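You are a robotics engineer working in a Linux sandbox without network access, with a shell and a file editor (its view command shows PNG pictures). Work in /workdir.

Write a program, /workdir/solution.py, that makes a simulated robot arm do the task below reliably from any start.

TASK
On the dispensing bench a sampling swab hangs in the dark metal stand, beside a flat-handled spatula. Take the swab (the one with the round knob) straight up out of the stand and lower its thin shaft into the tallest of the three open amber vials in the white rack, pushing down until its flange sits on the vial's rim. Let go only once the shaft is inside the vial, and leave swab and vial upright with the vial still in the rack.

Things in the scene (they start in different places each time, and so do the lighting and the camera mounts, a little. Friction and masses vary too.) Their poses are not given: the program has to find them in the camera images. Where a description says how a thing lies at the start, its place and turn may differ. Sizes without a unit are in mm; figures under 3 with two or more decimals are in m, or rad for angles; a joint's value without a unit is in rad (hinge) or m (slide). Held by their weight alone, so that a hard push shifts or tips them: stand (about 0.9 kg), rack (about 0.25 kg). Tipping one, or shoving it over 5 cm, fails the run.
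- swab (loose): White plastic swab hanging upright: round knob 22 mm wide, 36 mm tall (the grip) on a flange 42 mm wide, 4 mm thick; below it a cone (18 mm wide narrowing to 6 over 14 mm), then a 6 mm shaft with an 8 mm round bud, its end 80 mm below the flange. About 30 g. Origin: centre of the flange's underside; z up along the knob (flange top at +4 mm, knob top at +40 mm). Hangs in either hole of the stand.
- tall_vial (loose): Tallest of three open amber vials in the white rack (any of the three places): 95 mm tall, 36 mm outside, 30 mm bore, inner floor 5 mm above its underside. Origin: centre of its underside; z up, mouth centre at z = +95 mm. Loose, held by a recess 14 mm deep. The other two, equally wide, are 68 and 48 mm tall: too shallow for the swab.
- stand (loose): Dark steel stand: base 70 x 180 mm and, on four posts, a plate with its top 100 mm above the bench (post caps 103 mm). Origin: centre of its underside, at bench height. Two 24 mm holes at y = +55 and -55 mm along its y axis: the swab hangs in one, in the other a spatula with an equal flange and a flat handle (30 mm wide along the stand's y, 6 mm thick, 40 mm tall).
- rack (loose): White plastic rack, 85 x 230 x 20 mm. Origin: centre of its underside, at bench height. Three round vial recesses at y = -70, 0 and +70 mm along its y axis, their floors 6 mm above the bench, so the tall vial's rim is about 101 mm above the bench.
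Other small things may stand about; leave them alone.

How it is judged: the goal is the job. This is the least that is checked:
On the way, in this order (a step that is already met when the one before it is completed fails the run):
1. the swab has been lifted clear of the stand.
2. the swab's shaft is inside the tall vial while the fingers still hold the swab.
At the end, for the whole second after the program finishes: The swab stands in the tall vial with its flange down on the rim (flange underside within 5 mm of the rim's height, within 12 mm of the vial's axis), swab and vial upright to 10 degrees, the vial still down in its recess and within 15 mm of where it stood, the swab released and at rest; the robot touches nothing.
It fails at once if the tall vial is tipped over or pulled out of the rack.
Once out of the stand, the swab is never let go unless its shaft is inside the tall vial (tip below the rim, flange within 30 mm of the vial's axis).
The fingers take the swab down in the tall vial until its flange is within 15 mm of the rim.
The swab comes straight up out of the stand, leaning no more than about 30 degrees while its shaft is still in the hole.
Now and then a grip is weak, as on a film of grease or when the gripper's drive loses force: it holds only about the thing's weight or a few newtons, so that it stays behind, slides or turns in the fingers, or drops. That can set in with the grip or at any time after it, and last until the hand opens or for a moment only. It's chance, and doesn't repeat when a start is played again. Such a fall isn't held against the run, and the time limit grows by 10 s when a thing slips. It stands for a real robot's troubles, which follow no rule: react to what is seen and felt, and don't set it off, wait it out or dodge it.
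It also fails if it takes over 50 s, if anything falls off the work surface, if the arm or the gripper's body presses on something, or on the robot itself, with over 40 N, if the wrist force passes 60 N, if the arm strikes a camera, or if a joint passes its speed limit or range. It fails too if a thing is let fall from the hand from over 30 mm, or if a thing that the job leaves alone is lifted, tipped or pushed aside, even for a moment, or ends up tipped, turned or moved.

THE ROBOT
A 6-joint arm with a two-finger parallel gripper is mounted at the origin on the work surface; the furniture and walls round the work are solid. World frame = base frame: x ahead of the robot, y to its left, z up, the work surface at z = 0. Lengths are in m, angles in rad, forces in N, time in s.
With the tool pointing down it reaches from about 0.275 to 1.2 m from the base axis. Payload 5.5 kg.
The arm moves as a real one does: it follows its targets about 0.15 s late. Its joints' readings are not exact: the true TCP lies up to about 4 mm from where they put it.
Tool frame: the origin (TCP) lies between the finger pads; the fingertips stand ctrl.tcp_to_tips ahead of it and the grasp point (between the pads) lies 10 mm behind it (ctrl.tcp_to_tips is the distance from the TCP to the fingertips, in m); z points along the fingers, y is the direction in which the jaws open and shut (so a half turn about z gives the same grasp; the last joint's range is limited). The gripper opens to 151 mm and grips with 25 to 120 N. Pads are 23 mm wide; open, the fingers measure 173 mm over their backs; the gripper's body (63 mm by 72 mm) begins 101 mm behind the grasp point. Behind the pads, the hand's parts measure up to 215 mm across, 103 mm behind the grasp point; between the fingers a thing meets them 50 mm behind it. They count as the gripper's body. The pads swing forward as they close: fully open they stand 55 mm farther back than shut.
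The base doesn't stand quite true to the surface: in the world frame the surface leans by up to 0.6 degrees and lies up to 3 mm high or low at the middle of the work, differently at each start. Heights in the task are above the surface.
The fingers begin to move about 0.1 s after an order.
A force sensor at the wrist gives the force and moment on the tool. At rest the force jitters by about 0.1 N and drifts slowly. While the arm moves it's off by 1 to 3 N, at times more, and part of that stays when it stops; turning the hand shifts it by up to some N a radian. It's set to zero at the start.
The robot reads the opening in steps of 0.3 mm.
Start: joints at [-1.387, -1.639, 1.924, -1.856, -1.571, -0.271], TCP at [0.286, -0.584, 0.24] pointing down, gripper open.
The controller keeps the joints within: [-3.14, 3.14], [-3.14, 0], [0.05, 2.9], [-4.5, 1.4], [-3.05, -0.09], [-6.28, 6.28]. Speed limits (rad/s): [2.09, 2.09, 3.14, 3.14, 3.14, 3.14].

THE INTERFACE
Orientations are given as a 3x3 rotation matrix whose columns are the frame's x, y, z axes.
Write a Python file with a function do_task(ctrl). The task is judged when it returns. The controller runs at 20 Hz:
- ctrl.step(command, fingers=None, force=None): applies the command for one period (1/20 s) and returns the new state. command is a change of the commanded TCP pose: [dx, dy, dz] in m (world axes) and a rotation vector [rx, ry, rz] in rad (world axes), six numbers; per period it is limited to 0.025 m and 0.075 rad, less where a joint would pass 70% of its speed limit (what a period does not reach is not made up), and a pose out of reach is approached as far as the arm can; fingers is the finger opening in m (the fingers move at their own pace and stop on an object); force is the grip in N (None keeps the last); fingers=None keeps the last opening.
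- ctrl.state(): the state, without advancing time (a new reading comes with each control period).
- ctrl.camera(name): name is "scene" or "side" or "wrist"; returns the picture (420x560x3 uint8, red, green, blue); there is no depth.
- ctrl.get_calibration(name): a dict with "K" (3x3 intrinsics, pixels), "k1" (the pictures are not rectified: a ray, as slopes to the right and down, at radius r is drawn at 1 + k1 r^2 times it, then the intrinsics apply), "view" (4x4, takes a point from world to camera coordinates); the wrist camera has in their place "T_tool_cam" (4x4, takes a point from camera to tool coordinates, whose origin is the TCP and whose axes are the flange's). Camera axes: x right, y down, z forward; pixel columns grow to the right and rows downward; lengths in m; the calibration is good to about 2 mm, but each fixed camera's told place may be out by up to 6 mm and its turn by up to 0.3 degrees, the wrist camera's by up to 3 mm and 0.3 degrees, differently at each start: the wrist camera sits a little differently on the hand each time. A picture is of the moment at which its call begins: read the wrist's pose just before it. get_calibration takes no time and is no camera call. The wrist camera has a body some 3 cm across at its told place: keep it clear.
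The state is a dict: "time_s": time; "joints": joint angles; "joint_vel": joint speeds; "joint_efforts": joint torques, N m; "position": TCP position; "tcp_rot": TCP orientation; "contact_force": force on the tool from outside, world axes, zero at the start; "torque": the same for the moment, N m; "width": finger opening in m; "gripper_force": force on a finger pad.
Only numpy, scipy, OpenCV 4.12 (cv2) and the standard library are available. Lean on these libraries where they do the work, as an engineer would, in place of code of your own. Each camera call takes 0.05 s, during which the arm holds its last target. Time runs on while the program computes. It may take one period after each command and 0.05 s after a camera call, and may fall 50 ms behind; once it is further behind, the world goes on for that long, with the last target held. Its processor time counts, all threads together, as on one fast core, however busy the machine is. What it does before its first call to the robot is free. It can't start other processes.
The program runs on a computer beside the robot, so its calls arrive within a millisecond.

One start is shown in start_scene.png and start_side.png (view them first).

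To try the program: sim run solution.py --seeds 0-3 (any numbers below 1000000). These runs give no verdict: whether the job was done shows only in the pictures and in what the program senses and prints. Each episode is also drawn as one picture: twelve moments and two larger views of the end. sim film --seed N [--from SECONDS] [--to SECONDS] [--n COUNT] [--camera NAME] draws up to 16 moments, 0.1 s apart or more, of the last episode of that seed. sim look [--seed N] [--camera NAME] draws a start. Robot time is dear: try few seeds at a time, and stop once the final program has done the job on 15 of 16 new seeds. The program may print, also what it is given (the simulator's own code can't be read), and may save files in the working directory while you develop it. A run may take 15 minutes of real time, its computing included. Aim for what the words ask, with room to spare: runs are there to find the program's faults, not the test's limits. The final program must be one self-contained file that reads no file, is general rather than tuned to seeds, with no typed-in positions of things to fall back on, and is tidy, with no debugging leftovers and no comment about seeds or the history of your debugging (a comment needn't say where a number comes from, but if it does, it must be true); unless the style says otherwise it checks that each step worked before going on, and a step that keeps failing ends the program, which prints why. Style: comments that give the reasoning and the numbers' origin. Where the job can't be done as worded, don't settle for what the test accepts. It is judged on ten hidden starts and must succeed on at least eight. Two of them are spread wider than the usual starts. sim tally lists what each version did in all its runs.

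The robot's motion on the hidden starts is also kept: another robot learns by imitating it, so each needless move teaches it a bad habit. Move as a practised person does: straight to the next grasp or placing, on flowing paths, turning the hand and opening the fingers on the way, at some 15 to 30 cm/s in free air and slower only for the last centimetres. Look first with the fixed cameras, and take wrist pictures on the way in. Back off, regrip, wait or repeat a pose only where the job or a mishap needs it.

View /workdir/start_scene.png

View /workdir/start_side.png

```bash
cd /workdir; ls -la; sim --help; sim run --help; sim look --help; sim film --help; nproc; python3 -c "import cv2,scipy,numpy;print(cv2.__version__,scipy.__version__,numpy.__version__)"
```

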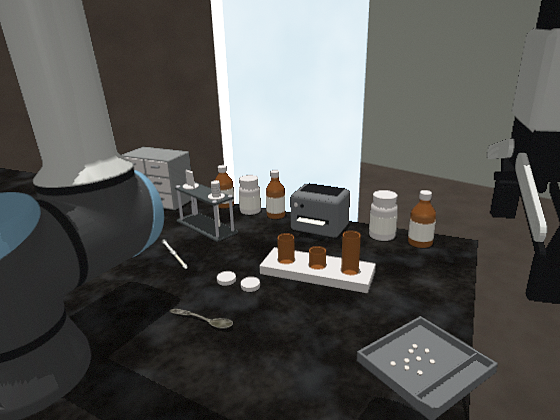

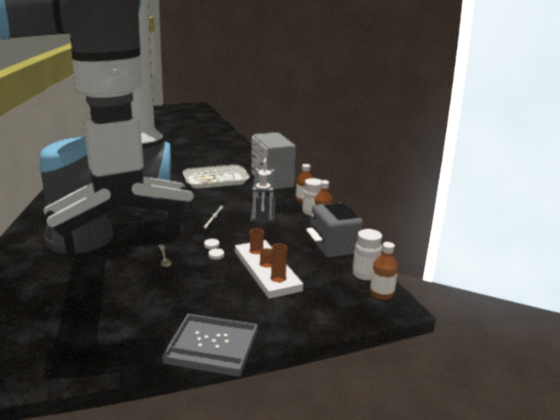

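```text
total 688
drwxr-xr-x  3 agent agent   4096 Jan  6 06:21 .
drwxr-xr-x 23 root  root    4096 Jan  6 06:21 ..
drwxr-xr-x  2 agent agent   4096 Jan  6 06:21 pics
-rw-r--r--  1 agent agent 343715 Jan  1  1970 start_scene.png
-rw-r--r--  1 agent agent 347436 Jan  1  1970 start_side.png
usage: sim [-h] {run,look,film,tally} ...

positional arguments:
  {run,look,film,tally}

options:
  -h, --help            show this help message and exit
usage: sim run [-h] [--seeds SEEDS] [--film] program

positional arguments:
  program

options:
  -h, --help     show this help message and exit
  --seeds SEEDS
  --film
usage: sim look [-h] [--seed SEED] [--camera CAMERA]

options:
  -h, --help       show this help message and exit
  --seed SEED
  --camera CAMERA
usage: sim film [-h] [--seed SEED] [--from START] [--to STOP] [--n N]
                [--camera CAMERA]

options:
  -h, --help       show this help message and exit
  --seed SEED
  --from START
  --to STOP
  --n N
  --camera CAMERA
4
4.12.0 1.16.1 2.3.5
```

```bash
cd /workdir; mkdir -p d; cat > cap.py <<'E'
import numpy as np, cv2, pickle, time, os
def do_task(ctrl):
    np.set_printoptions(precision=4,suppress=True)
    n=len([f for f in os.listdir('d') if f.startswith('s') and f.endswith('.pkl')])
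    D={'state':ctrl.state()}
    for c in ('scene','side','wrist'):
        D[c]=ctrl.camera(c); D['cal_'+c]=ctrl.get_calibration(c)
        if n==0: print(c,D['cal_'+c])
    if n==0: print(D['state'],ctrl.tcp_to_tips, [a for a in dir(ctrl) if a[0]!='_'])
    pickle.dump(D,open('d/s%d.pkl'%n,'wb'))
E
sim run cap.py --seeds 0; ls d pics; sim look --seed 1; sim look --seed 1 --camera wrist; ls pics
```

```text
seed 0: ran (1.45 s)
  peaks (forces smoothed over 0.04 s; joint_speed as a share of its limit): {'wrist_N': 0.03, 'joint_speed': 0.0}
  printed:
    scene {'K': array([[437.0515,   0.    , 282.54  ],
           [  0.    , 437.0515, 210.1125],
           [  0.    ,   0.    ,   1.    ]]), 'k1': 0.033089928944533345, 'view': array([[ 0.6535, -0.7562, -0.0345, -0.3975],
           [-0.3254, -0.2395, -0.9148,  0.2316],
           [ 0.6834,  0.609 , -0.4025,  0.6909],
           [ 0.    ,  0.    ,  0.    ,  1.    ]])}
    side {'K': array([[518.5333,   0.    , 276.2135],
           [  0.    , 518.5333, 214.8608],
           [  0.    ,   0.    ,   1.    ]]), 'k1': -0.18429723297566367, 'view': array([[ 0.9975, -0.067 , -0.0217, -0.5296],
           [-0.0474, -0.4107, -0.9106,  0.0787],
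           [ 0.0521,  0.9093, -0.4128,  1.3839],
           [ 0.    ,  0.    ,  0.    ,  1.    ]])}
    wrist {'K': array([[325.3224,   0.    , 273.8616],
           [  0.    , 325.3224, 211.6085],
           [  0.    ,   0.    ,   1.    ]]), 'k1': -0.06261905320657868, 'T_tool_cam': array([[ 0.0008, -0.9526, -0.3041,  0.0826],
           [ 1.    ,  0.0006,  0.0006, -0.0162],
           [-0.0004, -0.3041,  0.9526, -0.2162],
           [ 0.    ,  0.    ,  0.    ,  1.    ]])}
    {'time_s': 0.0, 'joints': array([-1.387 , -1.6387,  1.9242, -1.8563, -1.5708, -0.271 ]), 'joint_vel': array([ 0.0009, -0.0008, -0.0027, -0.0007, -0.0025, -0.0001]), 'joint_efforts': array([ -0.1854, -39.785 , -47.3179,  -4.5757,  -0.0046,   0.0138]), 'position': array([ 0.2855, -0.5839,  0.24  ]), 'tcp_rot': array([[ 0.4393, -0.8983, -0.    ],
           [-0.8983, -0.4393,  0.    ],
           [-0.    , -0.    , -1.    ]]), 'contact_force': array([0., 0., 0.]), 'torque': array([-0.    , -0.0006,  0.0003]), 'gripper_force': 0.0, 'width': 0.150696} 0.008 ['IKError', 'camera', 'get_calibration', 'state', 'step', 'tcp_to_tips']
1 run
d:
s0.pkl

pics:
picture: /workdir/pics/look_1.png
picture: /workdir/pics/look_2.png
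look_1.png
look_2.png
```

View /workdir/pics/look_1.png

View /workdir/pics/look_2.png

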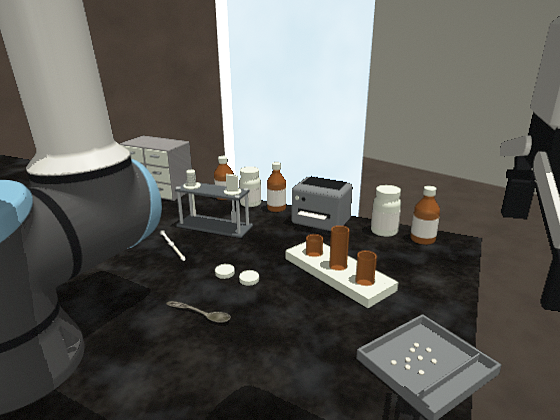

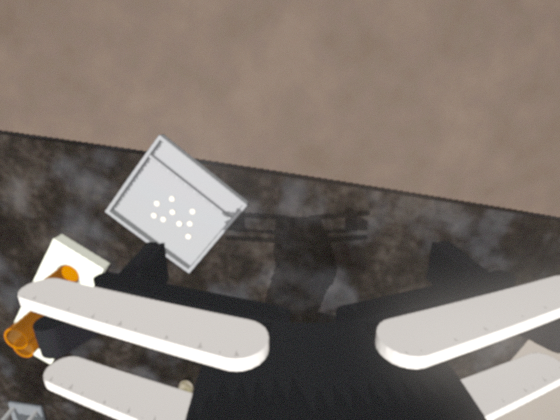

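```bash
cd /workdir; sim run cap.py --seeds 1-15 | grep -c ran; cat > mont.py <<'E'
import pickle,cv2,numpy as np
for c,(x0,y0,x1,y1) in (('scene',(120,130,440,330)),('side',(140,120,460,320))):
    ims=[]
    for i in range(16):
        D=pickle.load(open(f'd/s{i}.pkl','rb')); im=cv2.resize(D[c][y0:y1,x0:x1,::-1],None,fx=1.5,fy=1.5,interpolation=cv2.INTER_CUBIC)
        cv2.putText(im,str(i),(5,20),0,.7,(0,255,0),2); ims.append(im)
        V=D['cal_'+c]['view']; print(c,i,np.round(np.linalg.inv(V)[:3,3],3),round(D['cal_'+c]['K'][0,0]),round(D['cal_'+c]['k1'],3),np.round(D['cal_wrist']['T_tool_cam'][:3,3],4),round(D['cal_wrist']['K'][0,0]),np.round(D['state']['position'],3))
    cv2.imwrite(f'pics/m_{c}.png',np.vstack([np.hstack(ims[i*4:i*4+4]) for i in range(4)]))
E
python3 mont.py
```

View /workdir/pics/m_scene.png

View /workdir/pics/m_side.png

```text
15
scene 0 [-0.137 -0.666  0.476] 437 0.033 [ 0.0826 -0.0162 -0.2162] 325 [ 0.286 -0.584  0.24 ]
scene 1 [-0.123 -0.64   0.509] 437 0.033 [ 0.0826 -0.0162 -0.2162] 325 [ 0.286 -0.584  0.24 ]
scene 2 [-0.15  -0.643  0.5  ] 437 0.033 [ 0.0825 -0.0162 -0.2162] 325 [ 0.286 -0.584  0.24 ]
scene 3 [-0.152 -0.638  0.494] 437 0.033 [ 0.0826 -0.0162 -0.2162] 325 [ 0.286 -0.584  0.24 ]
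scene 4 [-0.124 -0.646  0.492] 437 0.033 [ 0.0825 -0.0162 -0.2162] 325 [ 0.286 -0.584  0.24 ]
scene 5 [-0.157 -0.654  0.466] 437 0.033 [ 0.0825 -0.0162 -0.2162] 325 [ 0.286 -0.584  0.24 ]
Traceback (most recent call last):
  File "/workdir/mont.py", line 5, in <module>
    D=pickle.load(open(f'd/s{i}.pkl','rb')); im=cv2.resize(D[c][y0:y1,x0:x1,::-1],None,fx=1.5,fy=1.5,interpolation=cv2.INTER_CUBIC)
                  ~~~~^^^^^^^^^^^^^^^^^^^^
FileNotFoundError: [Errno 2] No such file or directory: 'd/s6.pkl'
```

```text
The path /workdir/pics/m_scene.png does not exist. Please provide a valid path.
```

```text
The path /workdir/pics/m_side.png does not exist. Please provide a valid path.
```

```bash
cd /workdir; sed -i "s|open('d/s%d.pkl'%n,'wb')|open('d/s%06d.pkl'%(abs(D['cal_scene']['view'][0,3])*1e6),'wb')|" cap.py; sim run cap.py --seeds 16-25 | grep -c ran; cd d; i=6; for f in s??????.pkl; do mv $f s$i.pkl; i=$((i+1)); done; cd ..; python3 mont.py
```

View /workdir/pics/m_scene.png

View /workdir/pics/m_side.png

```text
10
scene 0 [-0.137 -0.666  0.476] 437 0.033 [ 0.0826 -0.0162 -0.2162] 325 [ 0.286 -0.584  0.24 ]
scene 1 [-0.123 -0.64   0.509] 437 0.033 [ 0.0826 -0.0162 -0.2162] 325 [ 0.286 -0.584  0.24 ]
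scene 2 [-0.15  -0.643  0.5  ] 437 0.033 [ 0.0825 -0.0162 -0.2162] 325 [ 0.286 -0.584  0.24 ]
scene 3 [-0.152 -0.638  0.494] 437 0.033 [ 0.0826 -0.0162 -0.2162] 325 [ 0.286 -0.584  0.24 ]
scene 4 [-0.124 -0.646  0.492] 437 0.033 [ 0.0825 -0.0162 -0.2162] 325 [ 0.286 -0.584  0.24 ]
scene 5 [-0.157 -0.654  0.466] 437 0.033 [ 0.0825 -0.0162 -0.2162] 325 [ 0.286 -0.584  0.24 ]
scene 6 [-0.135 -0.651  0.492] 437 0.033 [ 0.0826 -0.0162 -0.2162] 325 [ 0.286 -0.584  0.24 ]
scene 7 [-0.155 -0.637  0.488] 437 0.033 [ 0.0826 -0.0162 -0.2162] 325 [ 0.286 -0.584  0.24 ]
scene 8 [-0.136 -0.65   0.523] 437 0.033 [ 0.0826 -0.0162 -0.2162] 325 [ 0.286 -0.584  0.24 ]
scene 9 [-0.135 -0.67   0.486] 437 0.033 [ 0.0826 -0.0162 -0.2162] 325 [ 0.286 -0.584  0.24 ]
scene 10 [-0.13  -0.66   0.476] 437 0.033 [ 0.0826 -0.0162 -0.2162] 325 [ 0.286 -0.584  0.24 ]
scene 11 [-0.142 -0.663  0.479] 437 0.033 [ 0.0826 -0.0162 -0.2162] 325 [ 0.286 -0.584  0.24 ]
scene 12 [-0.143 -0.666  0.486] 437 0.033 [ 0.0825 -0.0162 -0.2162] 325 [ 0.286 -0.584  0.24 ]
scene 13 [-0.14  -0.666  0.5  ] 437 0.033 [ 0.0825 -0.0162 -0.2162] 325 [ 0.286 -0.584  0.24 ]
scene 14 [-0.141 -0.648  0.466] 437 0.033 [ 0.0826 -0.0162 -0.2162] 325 [ 0.286 -0.584  0.24 ]
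scene 15 [-0.151 -0.653  0.476] 437 0.033 [ 0.0825 -0.0162 -0.2162] 325 [ 0.286 -0.584  0.24 ]
side 0 [ 0.46  -1.262  0.632] 519 -0.184 [ 0.0826 -0.0162 -0.2162] 325 [ 0.286 -0.584  0.24 ]
side 1 [ 0.47  -1.251  0.665] 519 -0.184 [ 0.0826 -0.0162 -0.2162] 325 [ 0.286 -0.584  0.24 ]
side 2 [ 0.491 -1.249  0.653] 519 -0.184 [ 0.0825 -0.0162 -0.2162] 325 [ 0.286 -0.584  0.24 ]
side 3 [ 0.463 -1.259  0.641] 519 -0.184 [ 0.0826 -0.0162 -0.2162] 325 [ 0.286 -0.584  0.24 ]
side 4 [ 0.478 -1.266  0.662] 519 -0.184 [ 0.0825 -0.0162 -0.2162] 325 [ 0.286 -0.584  0.24 ]
side 5 [ 0.491 -1.28   0.641] 519 -0.184 [ 0.0825 -0.0162 -0.2162] 325 [ 0.286 -0.584  0.24 ]
side 6 [ 0.459 -1.261  0.669] 519 -0.184 [ 0.0826 -0.0162 -0.2162] 325 [ 0.286 -0.584  0.24 ]
side 7 [ 0.469 -1.275  0.647] 519 -0.184 [ 0.0826 -0.0162 -0.2162] 325 [ 0.286 -0.584  0.24 ]
side 8 [ 0.484 -1.243  0.634] 519 -0.184 [ 0.0826 -0.0162 -0.2162] 325 [ 0.286 -0.584  0.24 ]
side 9 [ 0.464 -1.247  0.633] 519 -0.184 [ 0.0826 -0.0162 -0.2162] 325 [ 0.286 -0.584  0.24 ]
side 10 [ 0.468 -1.283  0.646] 519 -0.184 [ 0.0826 -0.0162 -0.2162] 325 [ 0.286 -0.584  0.24 ]
side 11 [ 0.467 -1.268  0.675] 519 -0.184 [ 0.0826 -0.0162 -0.2162] 325 [ 0.286 -0.584  0.24 ]
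side 12 [ 0.47  -1.256  0.654] 519 -0.184 [ 0.0825 -0.0162 -0.2162] 325 [ 0.286 -0.584  0.24 ]
side 13 [ 0.494 -1.264  0.661] 519 -0.184 [ 0.0825 -0.0162 -0.2162] 325 [ 0.286 -0.584  0.24 ]
side 14 [ 0.488 -1.265  0.655] 519 -0.184 [ 0.0826 -0.0162 -0.2162] 325 [ 0.286 -0.584  0.24 ]
side 15 [ 0.474 -1.268  0.676] 519 -0.184 [ 0.0825 -0.0162 -0.2162] 325 [ 0.286 -0.584  0.24 ]
```

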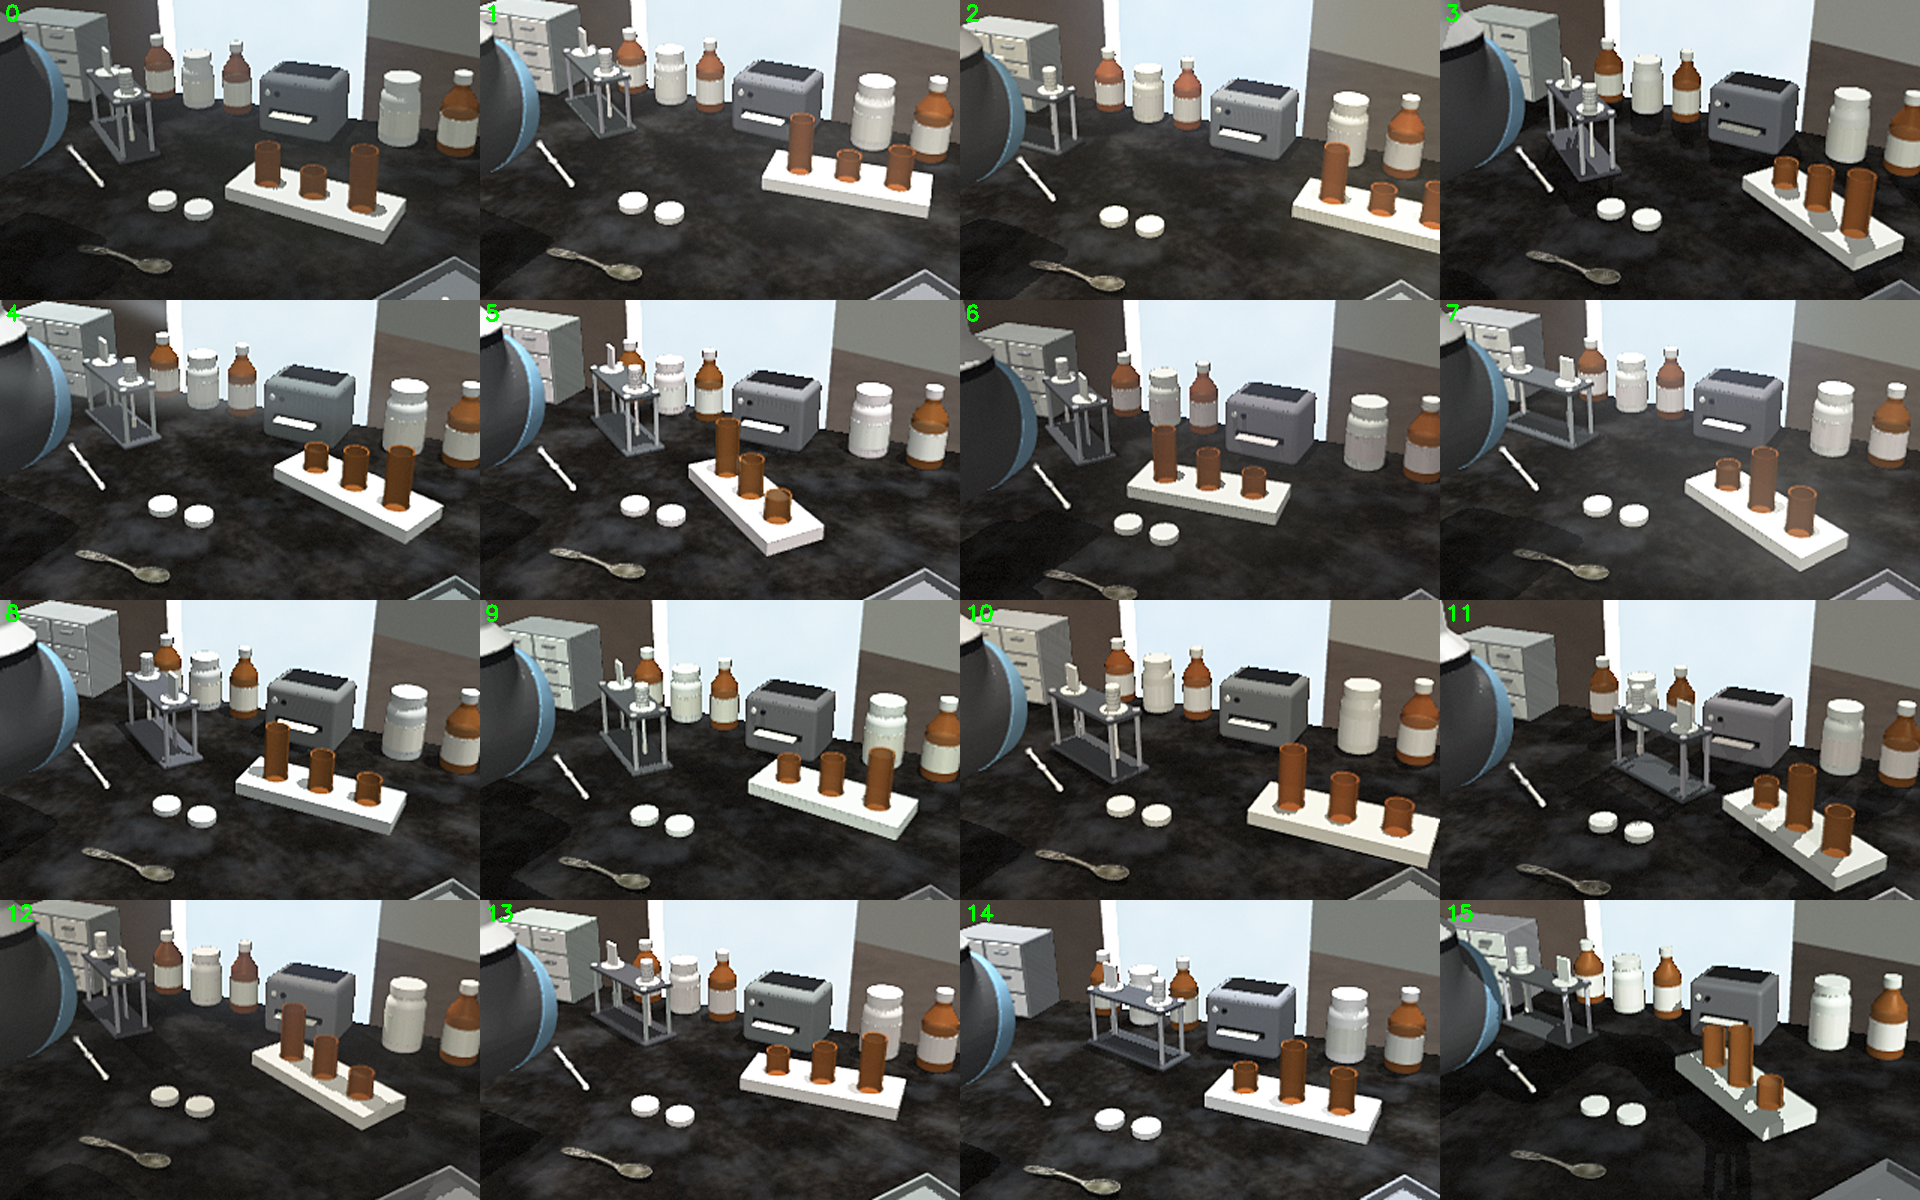

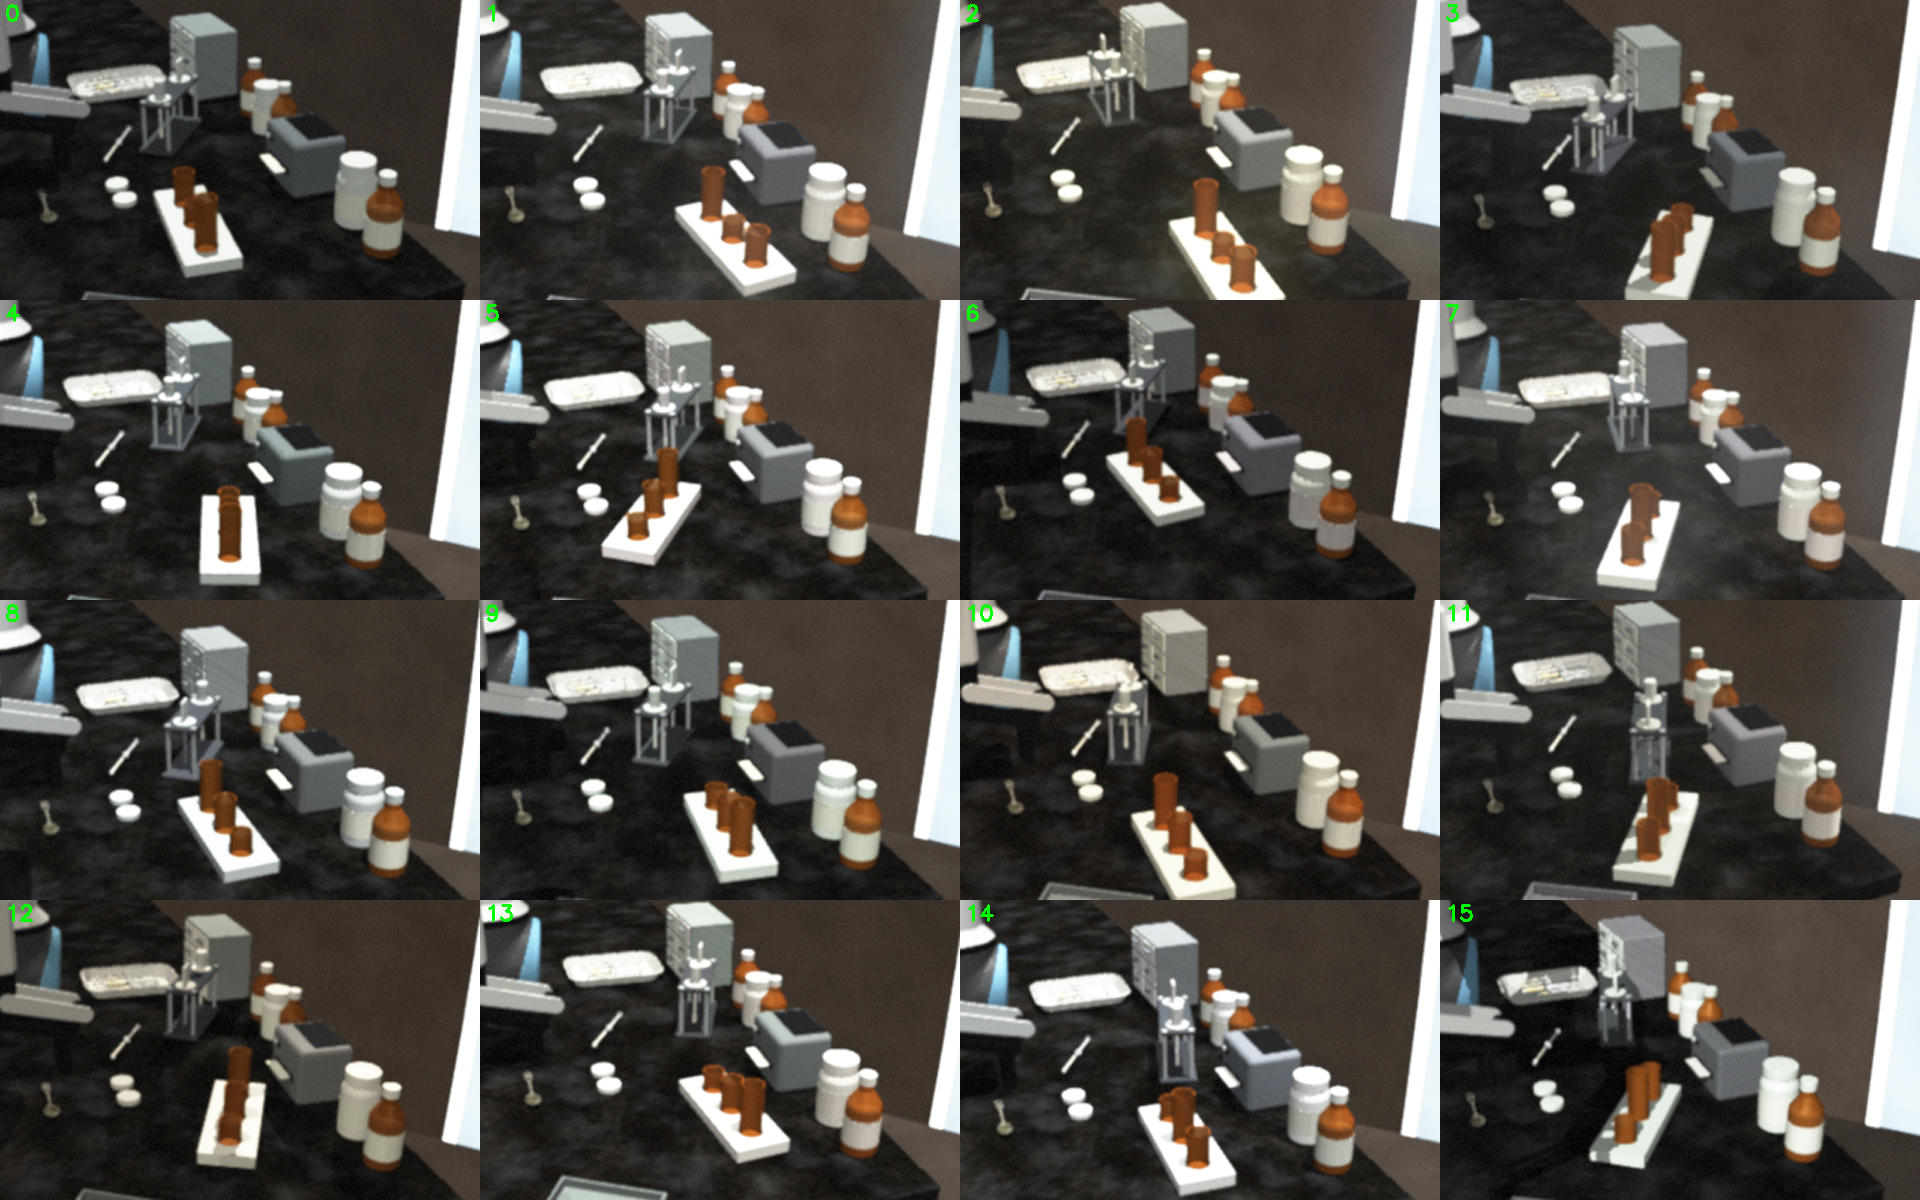

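```bash
cd /workdir; cat > rect.py <<'E'
import pickle,cv2,numpy as np
def proj(cal,P):
    V=cal['view'];Q=P@V[:3,:3].T+V[:3,3];s=Q[...,:2]/Q[...,2:];s=s*(1+cal['k1']*(s**2).sum(-1,keepdims=True));K=cal['K'];return s*[K[0,0],K[1,1]]+K[:2,2]
xs=np.arange(1.0,0.2,-.002);ys=np.arange(.5,-.5,-.002)
rows=[]
for i in (0,2):
  D=pickle.load(open(f'd/s{i}.pkl','rb'));r=[]
  for c,z in(('scene',0),('side',0),('scene',.104),('side',.104)):
    X,Y=np.meshgrid(xs,ys,indexing='ij');uv=proj(D['cal_'+c],np.dstack([X,Y,X*0+z])).astype('f')
    im=cv2.remap(D[c][...,::-1],uv,None,1)
    for k in range(0,500,50): im[:,k]=(0,120,0)
    for k in range(0,400,50): im[k]=(0,120,0)
    r.append(im)
  rows.append(np.hstack(r))
cv2.imwrite('pics/a.png',np.vstack(rows))
E
python3 rect.py
```

View /workdir/pics/a.png

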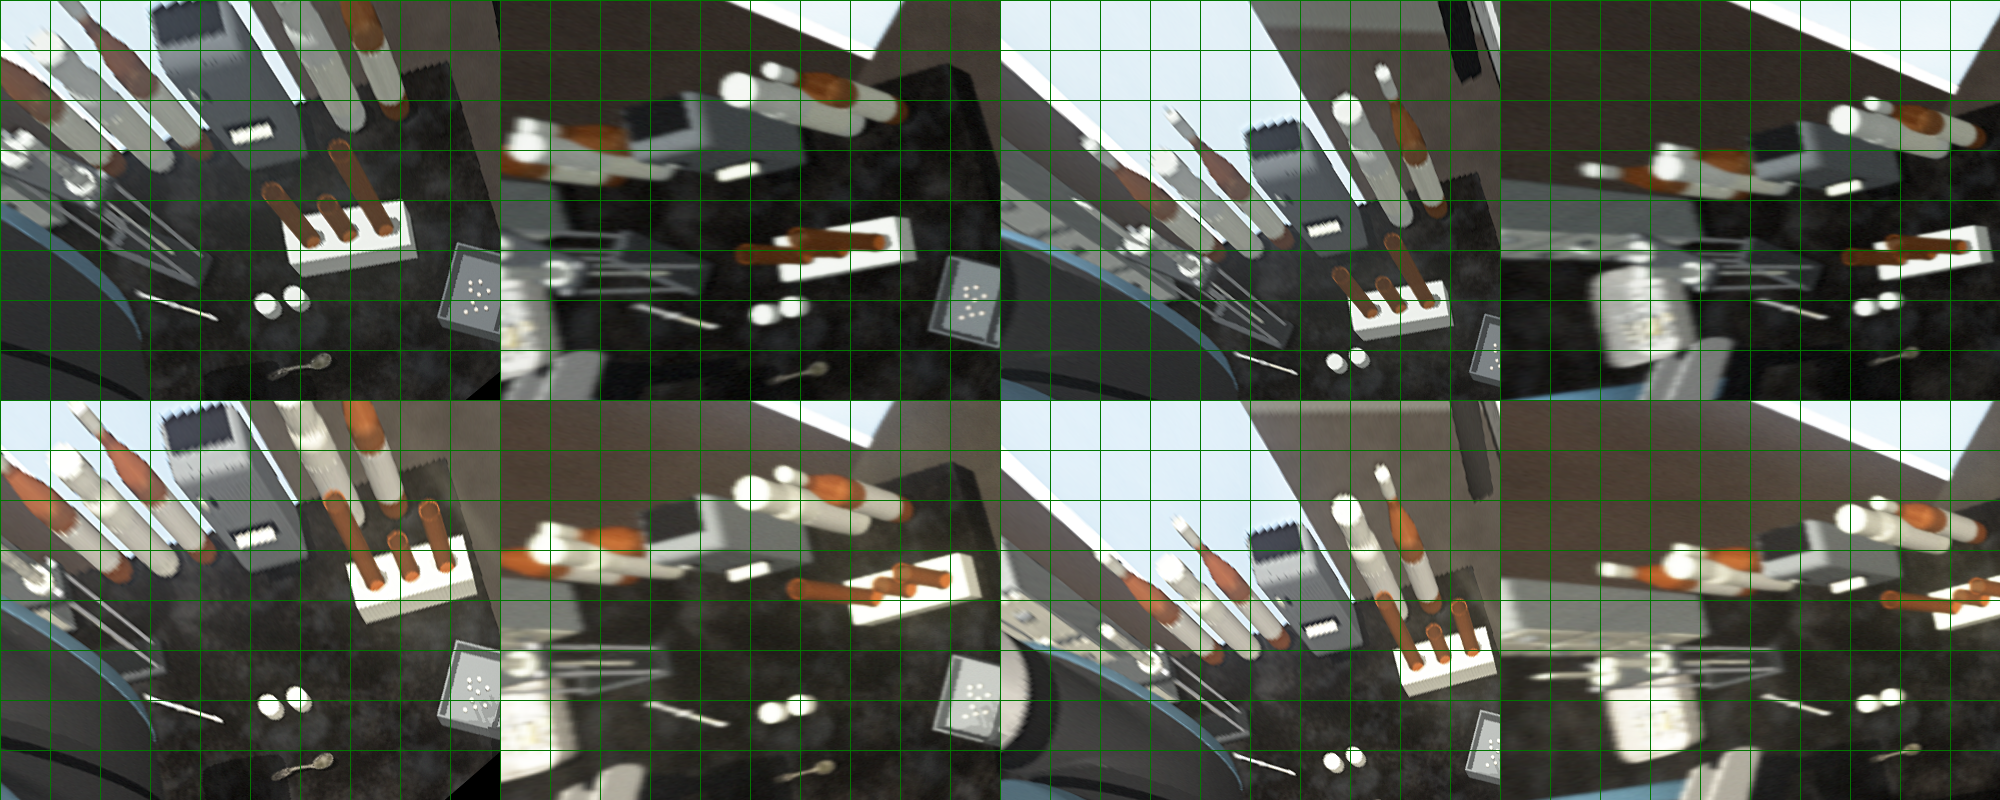

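```bash
cd /workdir; mkdir -p f; cat > fly.py <<'E'
import numpy as np, cv2, pickle
from scipy.spatial.transform import Rotation as Ro
def do_task(ctrl):
    D={'state':ctrl.state(),'shots':[]}
    for c in ('scene','side','wrist'):
        D[c]=ctrl.camera(c); D['cal_'+c]=ctrl.get_calibration(c)
    s=ctrl.state(); p0=s['position'].copy(); R0=s['tcp_rot'].copy(); cp=p0.copy(); cR=R0.copy()
    R1=np.diag([1.,-1,-1]); rv=Ro.from_matrix(R1@R0.T).as_rotvec(); p1=np.array([.49,.2,.22]); t0=s['time_s']; T=4.; k=0
    while s['time_s']-t0<T+.5:
        u=min(1,(s['time_s']-t0+.05)/T); u=u*u*(3-2*u)
        p=p0+(p1-p0)*u; R=Ro.from_rotvec(rv*min(1,u*1.6)).as_matrix()@R0
        d=p-cp; d*=min(1,.0249/(np.linalg.norm(d)+1e-9)); r=Ro.from_matrix(R@cR.T).as_rotvec()
        s=ctrl.step(np.r_[d,r],0.06); cp+=d; cR=R; k+=1
        if k%6==0:
            s=ctrl.state(); D['shots'].append((s,ctrl.camera('wrist'))); s=ctrl.state()
            print(round(s['time_s'],2),s['position'].round(4),cp.round(4),round(s['width'],4),ctrl.tcp_to_tips,s['contact_force'].round(2))
    pickle.dump(D,open('f/s%06d.pkl'%(abs(D['cal_scene']['view'][0,3])*1e6),'wb'))
E
sim run fly.py --seeds 0,3,5; cat > m2.py <<'E'
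import pickle,cv2,numpy as np,glob
for n,f in enumerate(sorted(glob.glob('f/*.pkl'))):
    D=pickle.load(open(f,'rb')); ims=[im[...,::-1] for s,im in D['shots']][-12:]
    cv2.imwrite(f'pics/w{n}.png',np.vstack([np.hstack(ims[i*4:i*4+4]) for i in range(3)]))
E
python3 m2.py
```

View /workdir/pics/w0.png

```text
seed 0: ran (6.0 s)
  peaks (forces smoothed over 0.04 s; joint_speed as a share of its limit): {'wrist_N': 3.07, 'joint_speed': 0.38}
  printed:
    0.5 [ 0.2873 -0.5771  0.2398] [ 0.2888 -0.5714  0.2397] 0.1187 0.008 [-0.24 -0.22  0.06]
    0.85 [ 0.2966 -0.5419  0.2389] [ 0.3    -0.5286  0.2386] 0.0602 0.008 [-0.23 -0.53  0.05]
    1.2 [ 0.3126 -0.4808  0.2375] [ 0.3175 -0.4614  0.2369] 0.0599 0.008 [-0.01  1.23 -0.48]
    1.55 [ 0.3339 -0.4     0.2355] [ 0.3397 -0.3763  0.2347] 0.0599 0.008 [-1.21  1.27  0.03]
    1.9 [ 0.3586 -0.3059  0.2331] [ 0.3649 -0.2795  0.2322] 0.0599 0.008 [-1.07  0.6  -0.06]
    2.25 [ 0.3851 -0.2048  0.2304] [ 0.3916 -0.1773  0.2296] 0.0599 0.008 [-1.59  0.63  0.59]
    2.6 [ 0.4117 -0.1029  0.2278] [ 0.418  -0.0759  0.227 ] 0.0599 0.008 [-2.81 -0.38 -0.26]
    2.95 [ 0.4368 -0.0065  0.2253] [0.4426 0.0182 0.2246] 0.0599 0.008 [-2.14  0.39  0.31]
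    3.3 [0.4587 0.0783 0.2232] [0.4636 0.0988 0.2226] 0.0599 0.008 [-2.61 -0.2  -0.37]
    3.65 [0.4759 0.145  0.2215] [0.4795 0.1596 0.221 ] 0.0599 0.008 [-3.3  -0.09 -0.46]
    4.0 [0.4867 0.1872 0.2203] [0.4885 0.1943 0.2201] 0.0599 0.008 [-3.53 -0.06 -0.17]
    4.35 [0.4899 0.1997 0.22  ] [0.49 0.2  0.22] 0.0599 0.008 [-3.12 -1.29 -0.21]
    4.7 [0.49 0.2  0.22] [0.49 0.2  0.22] 0.0599 0.008 [-3.25 -1.11 -0.19]
seed 3: ran (6.0 s)
  peaks (forces smoothed over 0.04 s; joint_speed as a share of its limit): {'wrist_N': 3.05, 'joint_speed': 0.38}
  printed:
    0.5 [ 0.2873 -0.5771  0.2398] [ 0.2888 -0.5714  0.2397] 0.1187 0.008 [-0.48 -0.97 -0.03]
    0.85 [ 0.2965 -0.5419  0.2389] [ 0.3    -0.5286  0.2386] 0.0602 0.008 [-0.08  1.34 -0.64]
    1.2 [ 0.3126 -0.4808  0.2375] [ 0.3175 -0.4615  0.2369] 0.0599 0.008 [-0.1   0.31 -0.52]
    1.55 [ 0.3339 -0.4     0.2355] [ 0.3397 -0.3763  0.2347] 0.0599 0.008 [ 0.37 -0.35 -0.46]
    1.9 [ 0.3586 -0.3059  0.233 ] [ 0.3649 -0.2795  0.2322] 0.0599 0.008 [ 0.2   0.34 -1.35]
    2.25 [ 0.3851 -0.2048  0.2304] [ 0.3916 -0.1773  0.2296] 0.0599 0.008 [0.68 1.54 0.21]
    2.6 [ 0.4117 -0.1029  0.2278] [ 0.418  -0.0759  0.227 ] 0.0599 0.008 [ 0.12  1.59 -1.18]
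    2.95 [ 0.4368 -0.0064  0.2253] [0.4426 0.0182 0.2246] 0.0599 0.008 [-0.51  1.21 -0.7 ]
    3.3 [0.4587 0.0783 0.2232] [0.4636 0.0988 0.2226] 0.0599 0.008 [ 0.08  1.13 -0.38]
    3.65 [0.4759 0.145  0.2215] [0.4795 0.1596 0.221 ] 0.0599 0.008 [-0.08  0.72  0.08]
    4.0 [0.4867 0.1872 0.2203] [0.4885 0.1943 0.2201] 0.0599 0.008 [-0.3   0.39  0.12]
    4.35 [0.4899 0.1997 0.22  ] [0.49 0.2  0.22] 0.0599 0.008 [-0.98  0.03 -0.34]
    4.7 [0.49 0.2  0.22] [0.49 0.2  0.22] 0.0599 0.008 [-0.95  0.09  0.13]
seed 5: ran (6.0 s)
  peaks (forces smoothed over 0.04 s; joint_speed as a share of its limit): {'wrist_N': 3.05, 'joint_speed': 0.38}
  printed:
    0.5 [ 0.2873 -0.5771  0.2398] [ 0.2888 -0.5714  0.2397] 0.1187 0.008 [-0.24  0.04 -0.39]
    0.85 [ 0.2966 -0.5419  0.2389] [ 0.3    -0.5286  0.2386] 0.0602 0.008 [ 0.5  -0.16 -0.49]
    1.2 [ 0.3126 -0.4808  0.2375] [ 0.3175 -0.4615  0.2369] 0.0599 0.008 [-0.79  0.98  0.27]
    1.55 [ 0.3339 -0.4     0.2355] [ 0.3397 -0.3763  0.2347] 0.0599 0.008 [ 0.26  0.65 -0.45]
    1.9 [ 0.3586 -0.3059  0.2331] [ 0.3649 -0.2795  0.2322] 0.0599 0.008 [ 0.18  0.45 -0.09]
    2.25 [ 0.3851 -0.2048  0.2304] [ 0.3916 -0.1773  0.2296] 0.0599 0.008 [-0.98  0.23  0.27]
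    2.6 [ 0.4117 -0.1029  0.2278] [ 0.418  -0.0759  0.227 ] 0.0599 0.008 [0.58 0.46 0.63]
    2.95 [ 0.4368 -0.0064  0.2253] [0.4426 0.0182 0.2246] 0.0599 0.008 [0.52 0.16 0.32]
    3.3 [0.4587 0.0783 0.2232] [0.4636 0.0988 0.2226] 0.0599 0.008 [-0.51  0.22  1.56]
    3.65 [0.4759 0.145  0.2215] [0.4795 0.1596 0.221 ] 0.0599 0.008 [-0.58  0.8  -0.88]
    4.0 [0.4867 0.1872 0.2203] [0.4885 0.1943 0.2201] 0.0599 0.008 [-0.02 -0.19 -0.14]
    4.35 [0.4899 0.1997 0.22  ] [0.49 0.2  0.22] 0.0599 0.008 [-0.65 -1.01  0.02]
    4.7 [0.49 0.2  0.22] [0.49 0.2  0.22] 0.0599 0.008 [-0.9  -1.32  0.19]
seed 0 drawn, picture: /workdir/pics/film_29_0.png
seed 3 drawn, picture: /workdir/pics/film_29_3.png
seed 5 drawn, picture: /workdir/pics/film_29_5.png
3 run
```

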